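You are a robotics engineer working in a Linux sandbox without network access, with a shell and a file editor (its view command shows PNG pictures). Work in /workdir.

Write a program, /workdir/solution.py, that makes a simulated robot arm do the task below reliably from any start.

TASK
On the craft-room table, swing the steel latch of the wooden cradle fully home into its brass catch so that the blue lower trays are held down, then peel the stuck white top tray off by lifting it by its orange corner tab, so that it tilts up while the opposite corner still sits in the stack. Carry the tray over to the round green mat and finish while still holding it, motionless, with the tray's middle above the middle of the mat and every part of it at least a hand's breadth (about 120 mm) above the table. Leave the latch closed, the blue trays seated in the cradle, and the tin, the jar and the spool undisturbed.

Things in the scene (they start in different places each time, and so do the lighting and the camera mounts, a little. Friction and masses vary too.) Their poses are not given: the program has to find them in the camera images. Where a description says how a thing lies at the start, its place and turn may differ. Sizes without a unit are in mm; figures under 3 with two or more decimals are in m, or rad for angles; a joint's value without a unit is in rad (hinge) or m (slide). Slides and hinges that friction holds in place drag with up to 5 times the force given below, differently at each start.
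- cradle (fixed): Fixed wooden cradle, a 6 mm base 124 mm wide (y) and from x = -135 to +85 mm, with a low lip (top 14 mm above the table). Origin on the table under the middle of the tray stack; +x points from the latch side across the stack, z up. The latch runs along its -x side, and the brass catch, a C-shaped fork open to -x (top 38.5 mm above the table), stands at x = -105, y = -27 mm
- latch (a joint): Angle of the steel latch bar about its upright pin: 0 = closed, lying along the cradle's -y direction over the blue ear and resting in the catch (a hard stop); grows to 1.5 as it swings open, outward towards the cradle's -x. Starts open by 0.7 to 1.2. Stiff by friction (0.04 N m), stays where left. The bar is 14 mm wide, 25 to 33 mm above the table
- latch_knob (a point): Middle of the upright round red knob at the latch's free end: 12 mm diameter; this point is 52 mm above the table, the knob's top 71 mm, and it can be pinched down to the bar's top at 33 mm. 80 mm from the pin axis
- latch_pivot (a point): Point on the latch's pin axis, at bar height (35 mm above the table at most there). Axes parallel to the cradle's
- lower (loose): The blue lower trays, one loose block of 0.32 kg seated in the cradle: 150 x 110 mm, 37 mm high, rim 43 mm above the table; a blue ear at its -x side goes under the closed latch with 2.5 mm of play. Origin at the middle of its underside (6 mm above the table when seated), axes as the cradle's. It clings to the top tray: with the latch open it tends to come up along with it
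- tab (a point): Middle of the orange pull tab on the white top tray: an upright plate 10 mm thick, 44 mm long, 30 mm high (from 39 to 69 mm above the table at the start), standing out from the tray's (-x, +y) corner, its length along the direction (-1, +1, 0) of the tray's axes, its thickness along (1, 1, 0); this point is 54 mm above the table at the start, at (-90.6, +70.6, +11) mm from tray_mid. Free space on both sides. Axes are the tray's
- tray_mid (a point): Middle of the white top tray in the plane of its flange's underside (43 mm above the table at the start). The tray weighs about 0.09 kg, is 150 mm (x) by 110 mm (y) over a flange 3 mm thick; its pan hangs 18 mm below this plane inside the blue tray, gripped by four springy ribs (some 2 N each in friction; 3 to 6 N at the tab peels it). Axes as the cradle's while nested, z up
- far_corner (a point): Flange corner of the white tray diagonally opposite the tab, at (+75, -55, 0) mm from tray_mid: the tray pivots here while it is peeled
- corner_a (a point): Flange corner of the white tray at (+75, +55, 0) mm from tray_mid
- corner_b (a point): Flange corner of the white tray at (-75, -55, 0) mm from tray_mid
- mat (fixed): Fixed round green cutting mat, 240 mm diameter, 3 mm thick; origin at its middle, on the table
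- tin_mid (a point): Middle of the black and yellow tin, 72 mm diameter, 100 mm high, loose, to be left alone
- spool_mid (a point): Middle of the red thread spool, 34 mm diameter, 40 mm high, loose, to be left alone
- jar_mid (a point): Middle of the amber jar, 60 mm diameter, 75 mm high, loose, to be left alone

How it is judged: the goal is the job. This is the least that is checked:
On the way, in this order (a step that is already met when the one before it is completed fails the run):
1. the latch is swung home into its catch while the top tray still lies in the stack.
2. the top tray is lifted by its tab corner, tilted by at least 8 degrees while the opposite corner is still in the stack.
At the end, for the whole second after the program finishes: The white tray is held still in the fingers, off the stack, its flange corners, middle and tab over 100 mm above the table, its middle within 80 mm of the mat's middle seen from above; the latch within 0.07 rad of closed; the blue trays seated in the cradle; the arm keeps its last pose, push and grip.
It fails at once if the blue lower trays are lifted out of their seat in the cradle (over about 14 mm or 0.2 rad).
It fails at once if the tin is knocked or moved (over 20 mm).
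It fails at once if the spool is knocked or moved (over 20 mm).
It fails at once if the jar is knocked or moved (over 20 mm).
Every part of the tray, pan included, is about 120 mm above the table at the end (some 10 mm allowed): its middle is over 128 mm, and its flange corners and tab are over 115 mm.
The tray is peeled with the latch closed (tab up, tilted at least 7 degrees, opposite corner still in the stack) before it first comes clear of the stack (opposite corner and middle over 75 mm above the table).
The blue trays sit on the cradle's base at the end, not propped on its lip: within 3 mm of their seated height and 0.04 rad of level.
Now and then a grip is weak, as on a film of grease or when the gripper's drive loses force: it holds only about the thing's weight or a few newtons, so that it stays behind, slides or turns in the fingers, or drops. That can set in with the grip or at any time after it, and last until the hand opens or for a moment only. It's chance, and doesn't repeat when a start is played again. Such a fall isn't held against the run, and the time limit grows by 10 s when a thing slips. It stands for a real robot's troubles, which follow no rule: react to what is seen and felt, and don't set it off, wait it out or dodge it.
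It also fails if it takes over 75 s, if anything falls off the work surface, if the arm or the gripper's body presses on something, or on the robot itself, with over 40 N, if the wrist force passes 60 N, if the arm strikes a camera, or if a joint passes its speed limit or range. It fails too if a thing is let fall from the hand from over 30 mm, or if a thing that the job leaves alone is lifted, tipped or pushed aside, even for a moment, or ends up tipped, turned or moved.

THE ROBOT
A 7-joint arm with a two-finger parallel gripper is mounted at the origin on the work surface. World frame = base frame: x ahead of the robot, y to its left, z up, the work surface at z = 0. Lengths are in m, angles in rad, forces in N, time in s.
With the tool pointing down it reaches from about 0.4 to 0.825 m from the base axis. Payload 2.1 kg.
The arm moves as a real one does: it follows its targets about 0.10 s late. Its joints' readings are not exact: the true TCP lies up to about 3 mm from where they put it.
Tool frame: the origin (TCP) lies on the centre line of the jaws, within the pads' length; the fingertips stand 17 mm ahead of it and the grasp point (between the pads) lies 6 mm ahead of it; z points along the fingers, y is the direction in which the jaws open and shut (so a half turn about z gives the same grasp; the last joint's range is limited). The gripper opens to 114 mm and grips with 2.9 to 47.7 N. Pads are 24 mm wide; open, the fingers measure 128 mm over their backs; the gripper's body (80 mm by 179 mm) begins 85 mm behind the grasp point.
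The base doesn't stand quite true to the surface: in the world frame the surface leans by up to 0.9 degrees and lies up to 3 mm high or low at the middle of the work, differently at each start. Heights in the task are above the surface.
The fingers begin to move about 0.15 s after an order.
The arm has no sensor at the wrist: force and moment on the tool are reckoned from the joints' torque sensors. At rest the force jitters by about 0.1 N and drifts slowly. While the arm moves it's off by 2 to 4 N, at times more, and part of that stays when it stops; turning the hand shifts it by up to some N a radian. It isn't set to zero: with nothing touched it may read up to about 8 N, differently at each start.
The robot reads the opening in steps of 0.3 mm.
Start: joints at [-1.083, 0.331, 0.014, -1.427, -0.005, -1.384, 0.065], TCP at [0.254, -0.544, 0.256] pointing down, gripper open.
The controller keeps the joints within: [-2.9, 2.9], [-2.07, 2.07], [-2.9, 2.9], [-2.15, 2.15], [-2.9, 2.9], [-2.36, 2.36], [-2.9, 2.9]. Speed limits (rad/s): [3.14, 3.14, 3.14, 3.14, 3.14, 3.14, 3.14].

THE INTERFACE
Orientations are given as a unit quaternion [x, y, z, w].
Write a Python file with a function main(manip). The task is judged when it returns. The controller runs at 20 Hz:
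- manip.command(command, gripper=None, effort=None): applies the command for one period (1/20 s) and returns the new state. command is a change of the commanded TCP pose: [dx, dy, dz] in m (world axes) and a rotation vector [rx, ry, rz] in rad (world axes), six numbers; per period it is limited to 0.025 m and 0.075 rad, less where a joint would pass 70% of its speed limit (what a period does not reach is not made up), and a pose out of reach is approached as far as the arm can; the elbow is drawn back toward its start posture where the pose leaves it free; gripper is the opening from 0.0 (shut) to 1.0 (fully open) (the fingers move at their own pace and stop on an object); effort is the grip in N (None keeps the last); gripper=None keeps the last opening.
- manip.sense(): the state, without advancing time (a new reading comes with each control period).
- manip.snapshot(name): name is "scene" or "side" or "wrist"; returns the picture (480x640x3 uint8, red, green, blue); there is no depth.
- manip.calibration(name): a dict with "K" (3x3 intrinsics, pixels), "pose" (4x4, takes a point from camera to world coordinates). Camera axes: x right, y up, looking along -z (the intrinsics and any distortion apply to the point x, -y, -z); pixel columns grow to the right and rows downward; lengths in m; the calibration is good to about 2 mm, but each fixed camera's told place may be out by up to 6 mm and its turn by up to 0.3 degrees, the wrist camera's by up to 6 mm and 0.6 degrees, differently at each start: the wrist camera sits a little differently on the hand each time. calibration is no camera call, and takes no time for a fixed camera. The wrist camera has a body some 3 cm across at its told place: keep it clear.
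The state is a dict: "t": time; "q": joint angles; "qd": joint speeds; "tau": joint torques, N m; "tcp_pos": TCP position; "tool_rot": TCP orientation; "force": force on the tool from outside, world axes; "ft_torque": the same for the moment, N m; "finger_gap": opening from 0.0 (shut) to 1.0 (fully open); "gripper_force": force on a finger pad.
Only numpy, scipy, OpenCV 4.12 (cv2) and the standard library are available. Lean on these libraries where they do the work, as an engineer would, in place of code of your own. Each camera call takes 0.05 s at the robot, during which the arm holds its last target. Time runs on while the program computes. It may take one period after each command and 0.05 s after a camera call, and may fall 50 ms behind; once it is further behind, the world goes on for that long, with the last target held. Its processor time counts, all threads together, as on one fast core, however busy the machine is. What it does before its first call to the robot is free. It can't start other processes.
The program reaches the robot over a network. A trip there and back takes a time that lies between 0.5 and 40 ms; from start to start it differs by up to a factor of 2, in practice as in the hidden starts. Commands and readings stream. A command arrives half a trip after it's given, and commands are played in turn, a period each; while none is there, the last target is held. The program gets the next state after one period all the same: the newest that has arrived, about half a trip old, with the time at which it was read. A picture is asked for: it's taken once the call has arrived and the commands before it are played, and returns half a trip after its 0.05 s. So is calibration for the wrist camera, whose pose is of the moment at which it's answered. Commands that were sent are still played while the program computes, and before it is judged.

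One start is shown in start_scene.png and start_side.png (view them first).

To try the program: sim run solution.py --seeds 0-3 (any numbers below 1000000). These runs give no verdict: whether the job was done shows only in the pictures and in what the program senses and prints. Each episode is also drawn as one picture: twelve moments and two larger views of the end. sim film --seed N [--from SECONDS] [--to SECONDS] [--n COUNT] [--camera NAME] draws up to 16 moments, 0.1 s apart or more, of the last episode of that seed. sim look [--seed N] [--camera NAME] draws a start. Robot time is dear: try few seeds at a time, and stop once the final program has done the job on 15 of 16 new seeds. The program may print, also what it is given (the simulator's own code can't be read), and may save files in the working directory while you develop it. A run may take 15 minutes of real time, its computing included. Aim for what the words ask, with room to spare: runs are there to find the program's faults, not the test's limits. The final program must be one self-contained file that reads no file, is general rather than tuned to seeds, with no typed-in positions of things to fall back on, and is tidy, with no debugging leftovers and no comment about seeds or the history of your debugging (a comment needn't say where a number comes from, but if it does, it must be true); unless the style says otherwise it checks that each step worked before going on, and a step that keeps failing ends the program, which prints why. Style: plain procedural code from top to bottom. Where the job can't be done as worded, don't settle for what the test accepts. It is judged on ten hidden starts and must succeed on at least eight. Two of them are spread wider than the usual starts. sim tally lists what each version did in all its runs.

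View /workdir/start_scene.png

View /workdir/start_side.png

```bash
cd /workdir; ls -la; sim --help; sim run --help; sim look --help; sim film --help; nproc; python3 -c "import cv2, scipy; print(cv2.__version__, scipy.__version__)"
```

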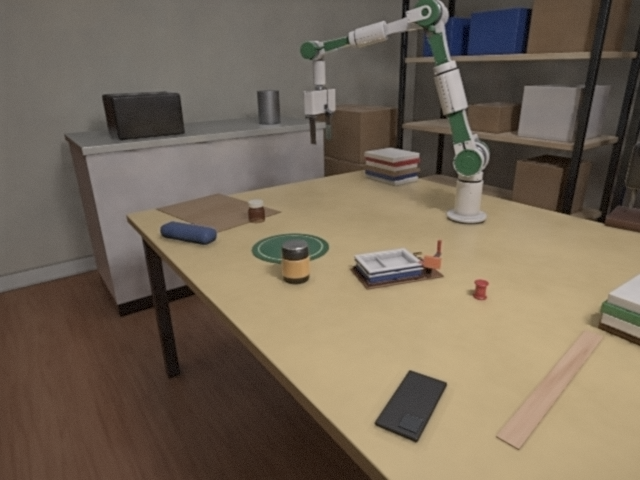

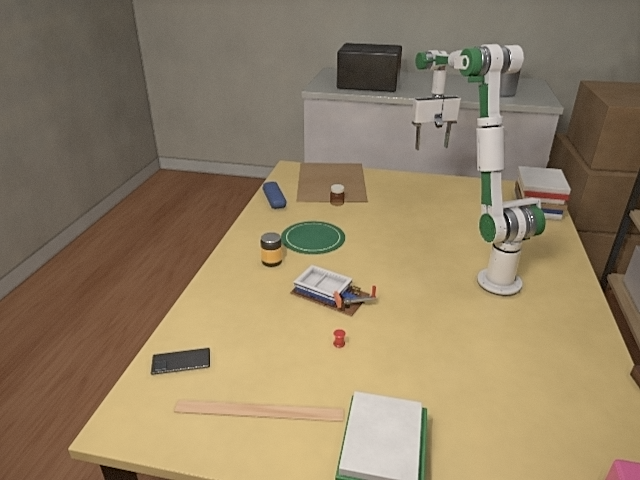

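```text
total 768
drwxr-xr-x  3 agent agent   4096 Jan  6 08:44 .
drwxr-xr-x 23 root  root    4096 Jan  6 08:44 ..
drwxr-xr-x  2 agent agent   4096 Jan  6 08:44 pics
-rw-r--r--  1 agent agent 383265 Jan  1  1970 start_scene.png
-rw-r--r--  1 agent agent 385797 Jan  1  1970 start_side.png
usage: sim [-h] {run,look,film,tally} ...

positional arguments:
  {run,look,film,tally}

options:
  -h, --help            show this help message and exit
usage: sim run [-h] [--seeds SEEDS] [--film] program

positional arguments:
  program

options:
  -h, --help     show this help message and exit
  --seeds SEEDS
  --film
usage: sim look [-h] [--seed SEED] [--camera CAMERA]

options:
  -h, --help       show this help message and exit
  --seed SEED
  --camera CAMERA
usage: sim film [-h] [--seed SEED] [--from START] [--to STOP] [--n N]
                [--camera CAMERA]

options:
  -h, --help       show this help message and exit
  --seed SEED
  --from START
  --to STOP
  --n N
  --camera CAMERA
4
4.12.0 1.16.1
```

```bash
cd /workdir; for s in 0 1 2 3 4 5 6 7; do sim look --seed $s; done; sim look --seed 0 --camera wrist; sim look --seed 0 --camera side; ls -la pics; sim tally
```

```text
picture: /workdir/pics/look_1.png
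picture: /workdir/pics/look_2.png
picture: /workdir/pics/look_3.png
picture: /workdir/pics/look_4.png
picture: /workdir/pics/look_5.png
picture: /workdir/pics/look_6.png
picture: /workdir/pics/look_7.png
picture: /workdir/pics/look_8.png
picture: /workdir/pics/look_9.png
picture: /workdir/pics/look_10.png
total 3816
drwxr-xr-x 2 agent agent   4096 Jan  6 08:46 .
drwxr-xr-x 3 agent agent   4096 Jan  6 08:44 ..
-rw-r--r-- 1 agent agent 381233 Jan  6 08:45 look_1.png
-rw-r--r-- 1 agent agent 383357 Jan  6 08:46 look_10.png
-rw-r--r-- 1 agent agent 385905 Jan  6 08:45 look_2.png
-rw-r--r-- 1 agent agent 386308 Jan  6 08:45 look_3.png
-rw-r--r-- 1 agent agent 399303 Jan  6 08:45 look_4.png
-rw-r--r-- 1 agent agent 386175 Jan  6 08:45 look_5.png
-rw-r--r-- 1 agent agent 392926 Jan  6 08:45 look_6.png
-rw-r--r-- 1 agent agent 403366 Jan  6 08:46 look_7.png
-rw-r--r-- 1 agent agent 386227 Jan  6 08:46 look_8.png
-rw-r--r-- 1 agent agent 370929 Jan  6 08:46 look_9.png
no runs yet
```

```bash
cd /workdir; cat > /tmp/mont.py <<'E'
import cv2,sys,numpy as np
out=sys.argv[1]; n=int(sys.argv[2]); ims=[cv2.imread(f) for f in sys.argv[3:]]
while len(ims)%n: ims.append(np.zeros_like(ims[0]))
cv2.imwrite(out,np.vstack([np.hstack(ims[i:i+n]) for i in range(0,len(ims),n)]))
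E
python3 /tmp/mont.py /tmp/m.png 3 pics/look_{1..9}.png
```

View /tmp/m.png

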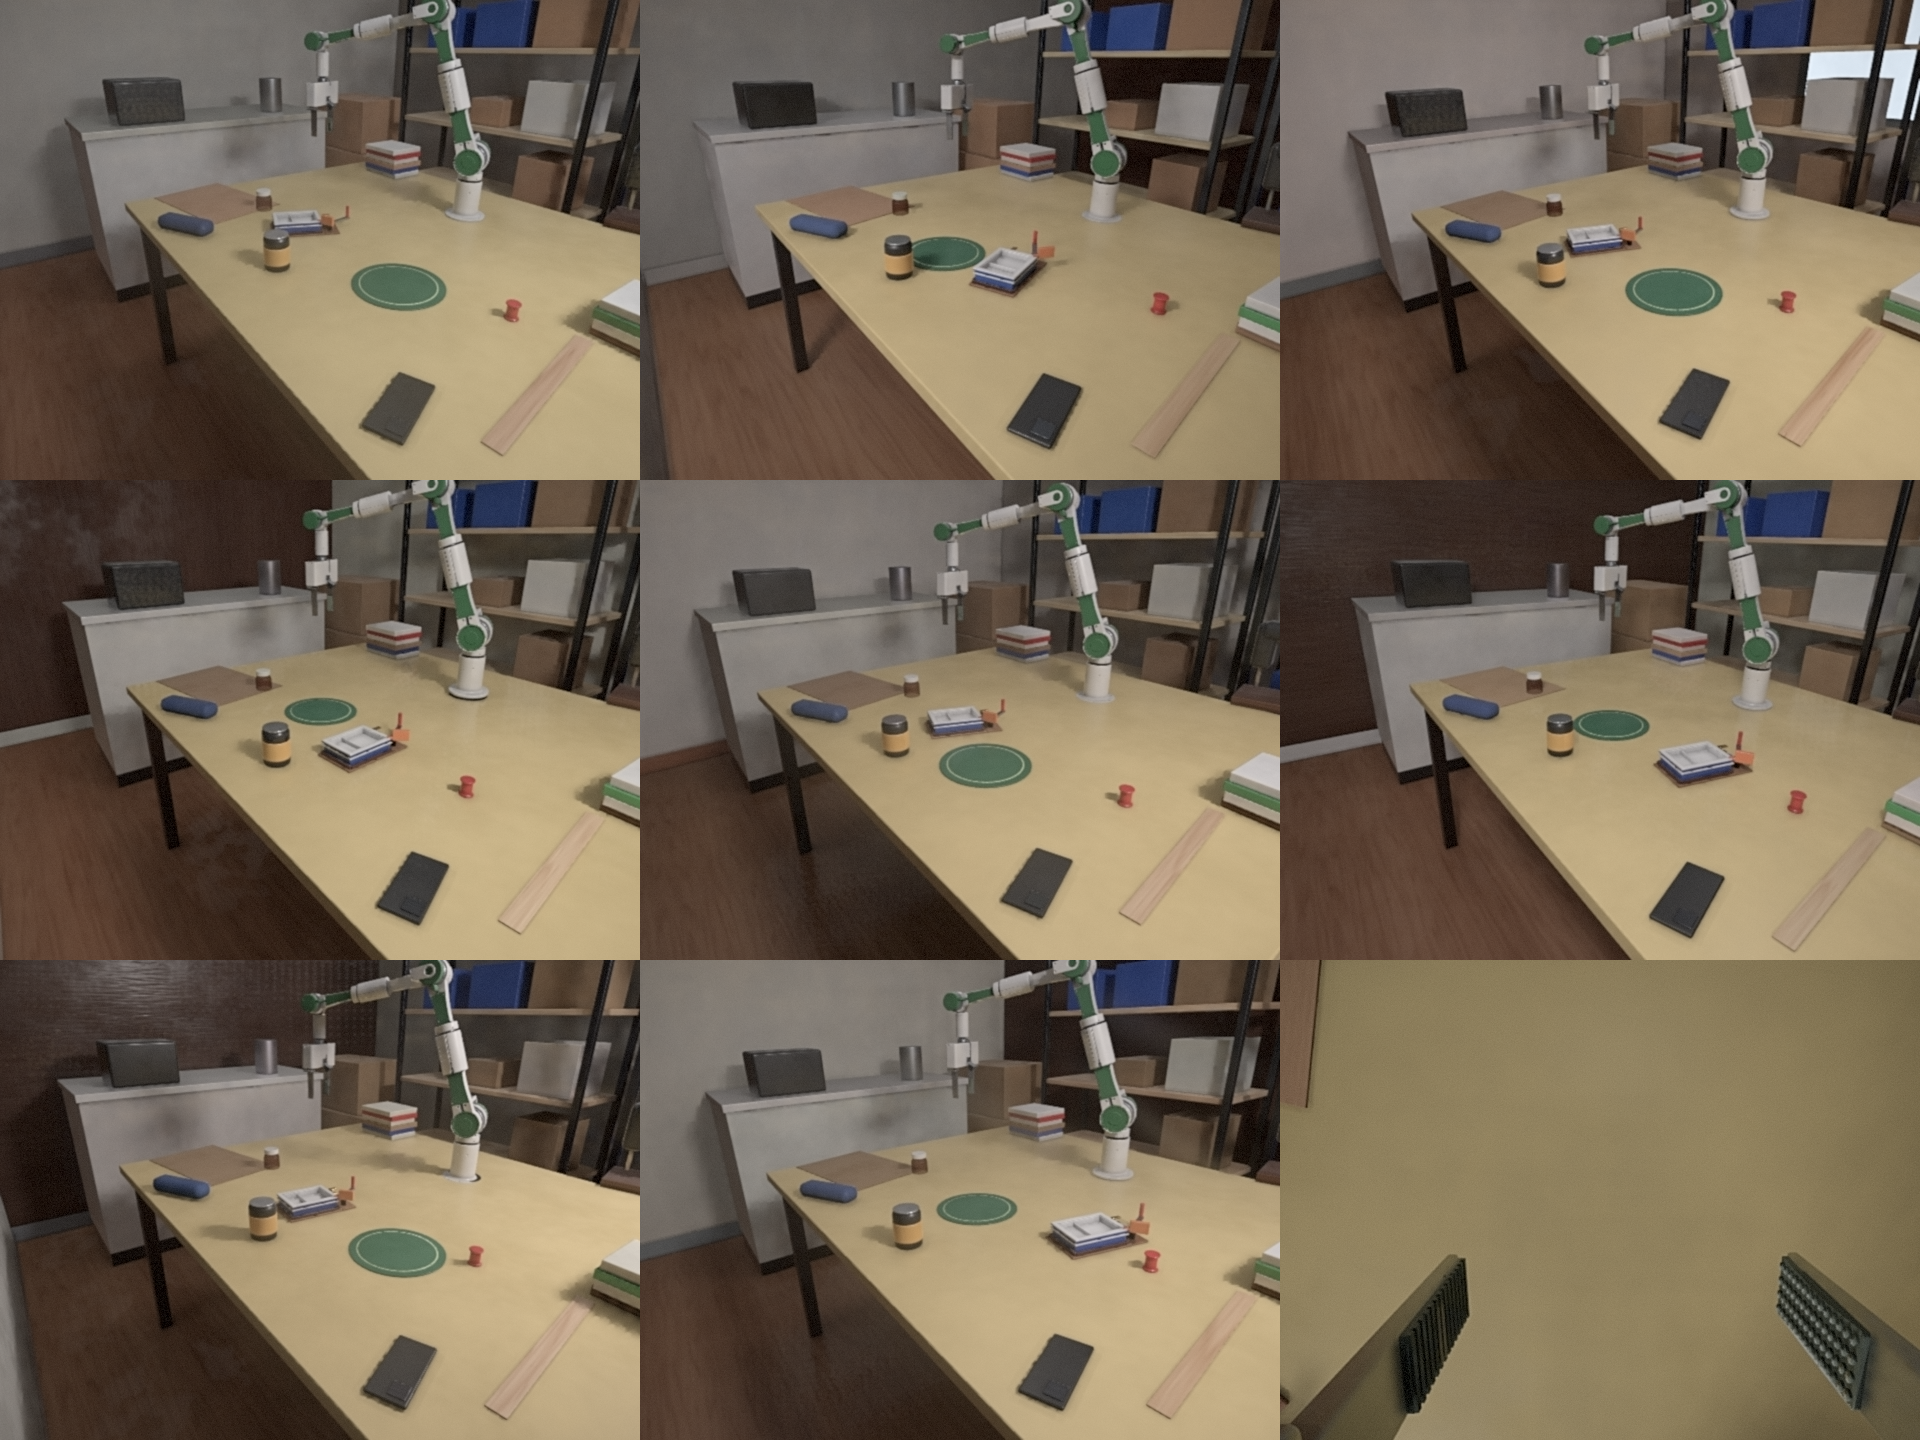

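```bash
cd /workdir; mkdir -p dev; cat > dev/probe0.py <<'E'
import numpy as np, cv2, pickle
from scipy.spatial.transform import Rotation as R
def main(manip):
    np.set_printoptions(precision=4,suppress=True)
    s=manip.sense(); print(s)
    d={}
    for n in ("scene","side","wrist"):
        c=manip.calibration(n); print(n,c); d[n]=(manip.snapshot(n),c)
    T=np.eye(4);T[:3,:3]=R.from_quat(s['tool_rot']).as_matrix();T[:3,3]=s['tcp_pos']
    print(T); print(np.linalg.inv(T)@np.array(d['wrist'][1]['pose']))
    pickle.dump(d,open('/workdir/dev/p0.pkl','wb'))
E
sim run dev/probe0.py --seeds 0; ls dev
```

```text
seed 0: ran (1.46 s)
  peaks (forces smoothed over 0.04 s; joint_speed as a share of its limit): {'wrist_N': 0.17, 'joint_speed': 0.0}
  printed:
    {'t': 0.0, 'q': array([-1.0815,  0.3306,  0.0173, -1.4315, -0.    , -1.3836,  0.066 ]), 'qd': array([-0.0073, -0.001 , -0.0024, -0.0003, -0.0006,  0.0023,  0.0021]), 'tau': array([ -1.6534, -25.4359,  -2.3138,  11.575 ,  -1.2068,  -0.0552,
             0.1339]), 'tcp_pos': array([ 0.2568, -0.5405,  0.2534]), 'tool_rot': array([ 0.8443, -0.5359, -0.0005, -0.0034]), 'force': array([ 1.9965,  1.734 , -2.7702]), 'ft_torque': array([ 0.2693, -0.208 ,  0.0633]), 'gripper_force': 0.0, 'finger_gap': 1.0000176149374669}
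    scene {'K': array([[441.5779,   0.    , 324.6504],
           [  0.    , 441.5779, 238.5362],
           [  0.    ,   0.    ,   1.    ]]), 'pose': array([[-0.8165, -0.221 ,  0.5335,  1.2816],
           [ 0.5772, -0.3348,  0.7448,  0.9329],
           [ 0.014 ,  0.916 ,  0.4009,  0.5648],
           [ 0.    ,  0.    ,  0.    ,  1.    ]])}
    side {'K': array([[513.3613,   0.    , 317.6973],
           [  0.    , 513.3613, 238.996 ],
           [  0.    ,   0.    ,   1.    ]]), 'pose': array([[-0.9728,  0.1355, -0.1878,  0.2911],
           [-0.2311, -0.514 ,  0.8261,  1.4175],
           [ 0.0154,  0.847 ,  0.5313,  0.9887],
           [ 0.    ,  0.    ,  0.    ,  1.    ]])}
    wrist {'K': array([[516.1856,   0.    , 318.2225],
           [  0.    , 516.1856, 241.6307],
           [  0.    ,   0.    ,   1.    ]]), 'pose': array([[-0.905 ,  0.4133,  0.1012,  0.2927],
           [-0.4255, -0.8763, -0.226 , -0.6043],
           [-0.0048, -0.2476,  0.9689,  0.415 ],
           [ 0.    ,  0.    ,  0.    ,  1.    ]])}
    [[ 0.4257 -0.9049  0.0029  0.2568]
     [-0.9049 -0.4257  0.0063 -0.5405]
     [-0.0044 -0.0053 -1.      0.2534]
     [ 0.      0.      0.      1.    ]]
    [[-0.0002  0.97    0.2433  0.0723]
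     [ 1.      0.0004 -0.0005 -0.0062]
     [-0.0005  0.2433 -0.97   -0.1619]
     [ 0.      0.      0.      1.    ]]
1 run
p0.pkl
probe0.py
```

```bash
cd /workdir; cat > /tmp/a.py <<'E'
import pickle,cv2,numpy as np
d=pickle.load(open('dev/p0.pkl','rb'))
outs=[]
for n in('scene','side'):
    im,c=d[n];K=c['K'];T=c['pose']@np.diag([1,-1,-1,1]);W=np.linalg.inv(T)
    ys,xs=np.meshgrid(np.linspace(0.6,-0.6,800),np.linspace(1.1,0.1,667))
    P=np.stack([xs,ys,0*xs+.02],-1)@W[:3,:3].T+W[:3,3];p=P@K.T;p=(p[...,:2]/p[...,2:]).astype('f4')
    outs.append(cv2.remap(im[...,::-1],p[...,0],p[...,1],cv2.INTER_CUBIC))
    u=np.array([300,218,1.]); 
    if n=='scene':
        r=T[:3,:3]@np.linalg.inv(K)@u;print(T[:3,3]+r*(0.043-T[2,3])/r[2])
cv2.imwrite('/tmp/m.png',np.hstack(outs))
E
python3 /tmp/a.py
```

View /tmp/m.png

```text
[ 0.55777299 -0.21873913  0.043     ]
```

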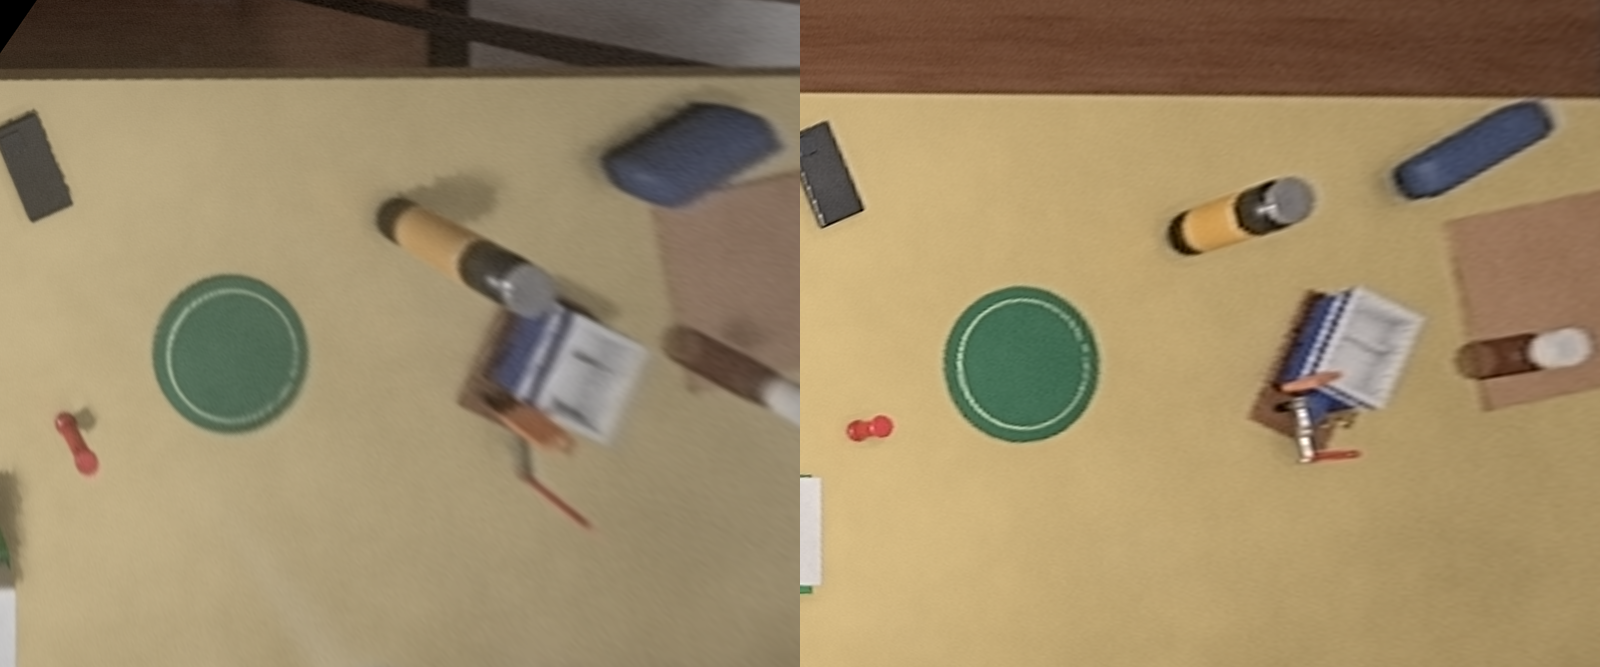

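```bash
cd /workdir; cat > dev/probe1.py <<'E'
import numpy as np, cv2, pickle
from scipy.spatial.transform import Rotation as R
def down(y): return R.from_euler('z',y)*R.from_euler('x',np.pi)
def main(manip):
    np.set_printoptions(precision=4,suppress=True)
    s=manip.sense(); cur=[s['tcp_pos'].copy(),R.from_quat(s['tool_rot'])]
    out=[]
    def go(p,r,g=None):
        p=np.array(p);dp=p-cur[0];dr=(r*cur[1].inv()).as_rotvec()
        n=int(max(np.linalg.norm(dp)/0.012,np.linalg.norm(dr)/0.04,8))
        u=np.linspace(0,1,n+1);u=u*u*(3-2*u)
        for d in np.diff(u): s=manip.command(np.r_[dp*d,dr*d],gripper=g)
        cur[:]=p,r
        for i in range(10):
            s=manip.command(np.zeros(6))
            if i in(1,3,5,9):print('  ',s['t'],(s['tcp_pos']-p)*1000,(R.from_quat(s['tool_rot'])*r.inv()).as_rotvec(),s['force'])
        print(s['q'],s['finger_gap'])
        out.append((manip.snapshot('wrist'),manip.calibration('wrist'),s))
    go([.52,-.20,.25],down(-.5))
    go([.50,-.19,.15],down(-.5))
    go([.48,-.17,.11],down(-.5))
    go([.51,-.14,.11],down(-.5-.78))
    go([.51,-.14,.11],down(-.5-.78),0.25)
    go([.51,-.14,.11],down(-.5-.78),0.0)
    go([.50,-.19,.15],down(-.5-1.57),1.0)
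    go([.50,-.19,.15],down(-.5+1.57),1.0)
    pickle.dump(out,open('/workdir/dev/p1.pkl','wb'))
    for i,o in enumerate(out): cv2.imwrite(f'/workdir/dev/p1_{i}.png',o[0][...,::-1])
E
sim run dev/probe1.py --seeds 0; python3 /tmp/mont.py /tmp/m.png 3 dev/p1_?.png
```

View /tmp/m.png

```text
seed 0: ran (14.95 s, 0.08 s of it while the program computed)
  peaks (forces smoothed over 0.04 s; joint_speed as a share of its limit): {'wrist_N': 1.87, 'joint_speed': 0.41}
  printed:
       1.85 [-2.6124 -0.3377  2.3541] [-0.0064 -0.002   0.0012] [-3.5545  0.7505 -4.0309]
       1.95 [-3.0672 -2.446   2.2506] [-0.0078 -0.0012 -0.0019] [-2.6699  2.7224 -4.5167]
       2.05 [-3.2945 -3.3638  2.1601] [-0.0075 -0.0011 -0.0036] [-2.7732  3.3368 -5.1257]
       2.25 [-3.1778 -3.5027  2.1229] [-0.007  -0.0013 -0.0037] [-3.5733  3.6573 -5.5776]
    [-0.4742  0.2116  0.2041 -1.5873 -0.0503 -1.3441  0.2404] 1.0000176149374669
       2.8 [-3.4114 -3.2549  4.8767] [-0.0052  0.0039 -0.0025] [-4.001   1.1514 -3.4391]
       2.9 [-2.2104 -3.5588  3.7204] [-0.007  -0.0015 -0.0034] [-3.9854  1.1562 -2.4579]
       3.0 [-1.4096 -3.7343  3.4906] [-0.008  -0.005  -0.0032] [-3.7159  1.8287 -2.8197]
       3.2 [-1.9847 -3.5091  2.6232] [-0.0077 -0.0044 -0.003 ] [-3.0462  1.0278 -3.2799]
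    [-0.4007  0.2469  0.1223 -1.7767 -0.0401 -1.1138  0.2385] 1.0000176149374669
       3.7583 [-4.6313 -2.3693  0.9454] [-0.0041  0.0072 -0.0009] [-3.804   1.5679 -4.1804]
       3.8583 [-3.5441 -2.9145  0.9781] [-0.0059  0.002  -0.0026] [-4.7729  0.3989 -2.8831]
       3.9583 [-2.2057 -3.414   1.1376] [-0.0074 -0.0035 -0.0032] [-5.1063  1.5115 -3.2999]
       4.1583 [-3.6288 -3.0929  1.2093] [-0.0068 -0.0013 -0.0032] [-4.357   2.7561 -3.186 ]
    [-0.3308  0.2473  0.069  -1.8818 -0.0273 -1.0102  0.2537] 1.0000176149374669
       5.2583 [-2.9762 -2.9178  3.6356] [-0.0063  0.0004  0.0013] [ 0.9787 -0.2447 -2.4757]
       5.3583 [-3.0214 -3.1325  3.2237] [-0.0063  0.0015 -0.0028] [ 1.2903  1.0095 -3.1127]
       5.4583 [-3.0541 -3.27    2.7988] [-0.0062  0.0024 -0.0035] [ 1.4649  0.5076 -2.9562]
       5.6583 [-3.0286 -3.2876  2.3058] [-0.006   0.0034 -0.0037] [ 1.7567  0.7347 -3.1987]
    [-0.1641  0.3044 -0.0448 -1.8077  0.008  -1.0319  1.0727] 1.0000176149374669
       6.2083 [-2.9825 -3.204   2.1562] [-0.0059  0.0038 -0.0031] [ 2.0493  0.8492 -3.4648]
       6.3083 [-2.9805 -3.2016  2.1597] [-0.0059  0.0038 -0.003 ] [ 2.0004  0.9046 -3.5395]
       6.4083 [-2.977  -3.201   2.1631] [-0.0059  0.0038 -0.003 ] [ 2.148   0.9273 -3.4576]
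       6.6083 [-2.977  -3.2036  2.1649] [-0.0059  0.0038 -0.003 ] [ 2.138   1.0296 -3.5326]
    [-0.1624  0.3051 -0.0466 -1.8072  0.0087 -1.0321  1.0716] 0.2544125418354765
       7.1667 [-2.9749 -3.2049  2.1638] [-0.0059  0.0037 -0.0029] [ 2.0049  1.1035 -3.3525]
       7.2667 [-2.9752 -3.2065  2.1656] [-0.0059  0.0037 -0.0029] [ 1.9027  1.1681 -3.489 ]
       7.3667 [-2.9735 -3.2046  2.1648] [-0.0059  0.0037 -0.0029] [ 2.0152  1.2068 -3.5043]
       7.5667 [-2.9722 -3.2049  2.1649] [-0.0059  0.0037 -0.0029] [ 2.1953  1.1094 -3.4142]
    [-0.1613  0.3053 -0.0479 -1.807   0.0091 -1.0321  1.0712] 0.00503787211555399
       8.6667 [-3.4171 -3.581   0.1801] [-0.0012  0.0103 -0.0002] [ 6.8397 -1.841  -4.7218]
       8.7667 [-3.6077 -4.2194  0.7237] [-0.0011  0.0097 -0.0053] [ 8.122  -1.8872 -4.9171]
       8.8667 [-2.9663 -3.8668  1.5359] [-0.0014  0.008  -0.0046] [ 7.496  -1.6656 -4.4415]
       9.0667 [-1.3571 -2.1798  2.814 ] [-0.0018  0.0052 -0.0003] [ 5.432 -4.686 -4.397]
    [-0.1702  0.2989 -0.1539 -1.7218  0.0463 -1.129   1.7329] 1.0000176149374669
       13.1167 [-4.5047 -3.2048  2.4055] [ 0.0011 -0.0064 -0.0015] [ -6.7338 -10.557   -2.9502]
       13.2167 [-5.0094 -2.8931  2.4785] [ 0.0019 -0.004  -0.0013] [ -6.8111 -11.0836  -3.1914]
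       13.3167 [-4.7608 -2.7956  2.403 ] [ 0.0021 -0.0035 -0.0016] [ -7.9919 -11.7856  -3.052 ]
       13.5167 [-3.6158 -2.936   2.2102] [ 0.0018 -0.0054 -0.0021] [-10.1606  -9.9606  -2.7834]
    [-0.3999  0.2465  0.1147 -1.7774 -0.0275 -1.1147 -1.3446] 1.0000176149374669
seed 0 drawn, picture: /workdir/pics/film_2_0.png
1 run
```

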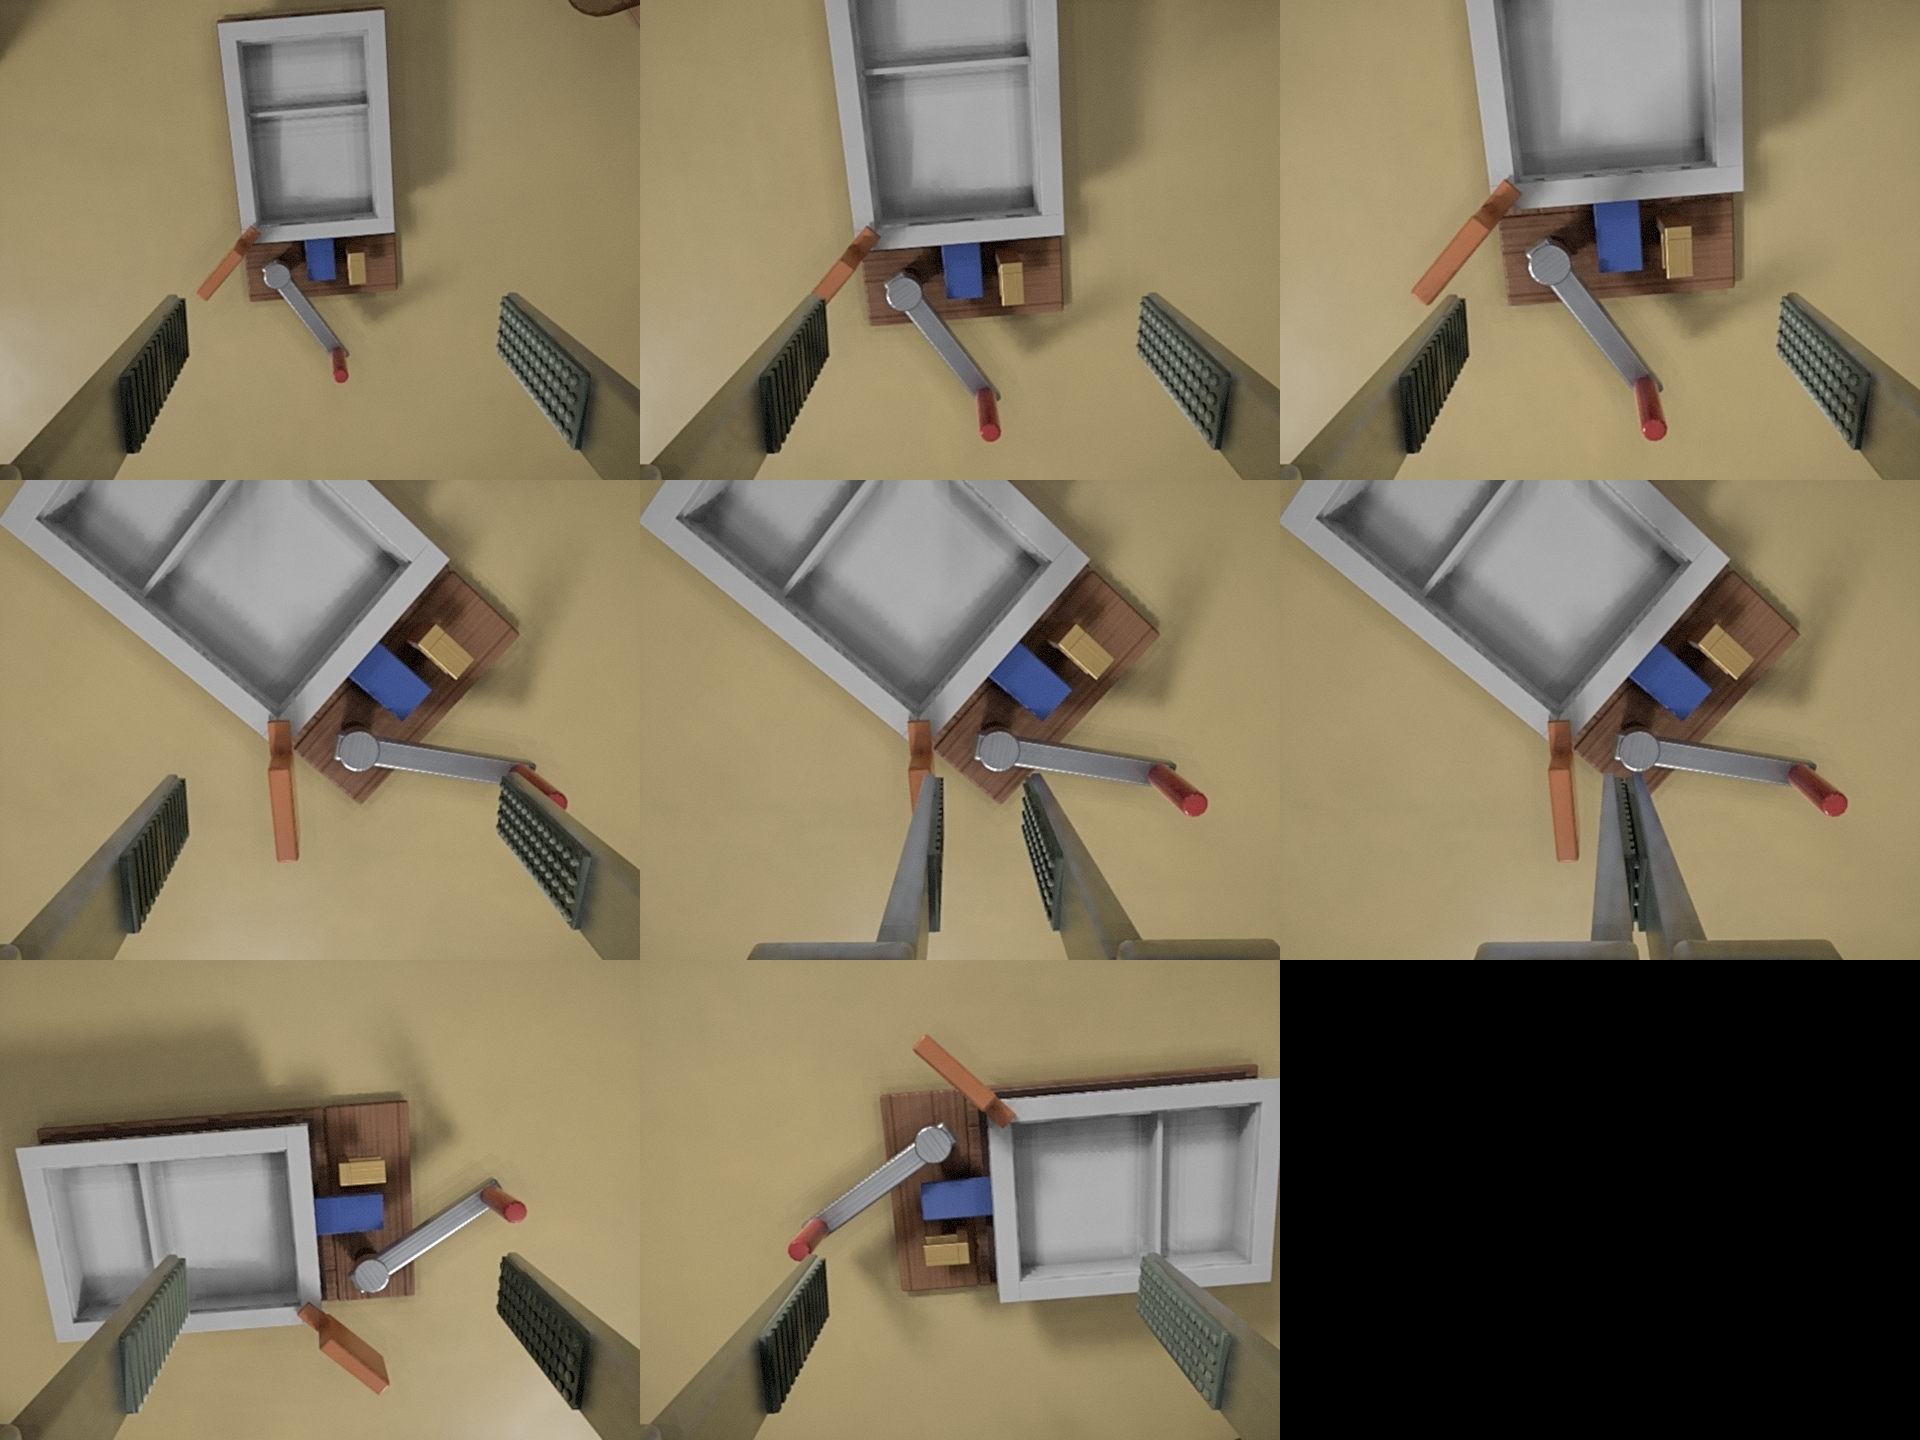

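```bash
cd /workdir; cat > /tmp/a.py <<'E'
import cv2,numpy as np
a=cv2.imread('dev/p1_0.png');b=cv2.imread('dev/p1_3.png');c=cv2.imread('dev/p1_4.png')
z=lambda im,x,y:cv2.resize(im[y:y+200,x:x+200],None,fx=4,fy=4,interpolation=cv2.INTER_CUBIC)
cv2.imwrite('/tmp/m.png',np.vstack([np.hstack([z(a,40,280),z(a,440,280)]),np.hstack([z(b,220,200),z(c,240,280)])]))
h=cv2.cvtColor(b,cv2.COLOR_BGR2HSV)
for n,(x,y) in dict(tab=(283,330),wood=(470,130),table=(500,400),white=(150,150),knob=(555,318),steel=(430,280),blue=(390,205),brass=(445,175)).items(): print(n,b[y,x,::-1],h[y,x])
E
python3 /tmp/a.py
```

View /tmp/m.png

```text
tab [160 103  72] [ 11 140 160]
wood [113  81  61] [ 12 117 113]
table [171 154 112] [ 21  88 171]
white [169 168 168] [  0   2 169]
knob [132  53  51] [  1 156 132]
steel [127 128 131] [113   8 131]
blue [ 62  83 143] [112 144 143]
brass [155 129  83] [ 19 118 155]
```

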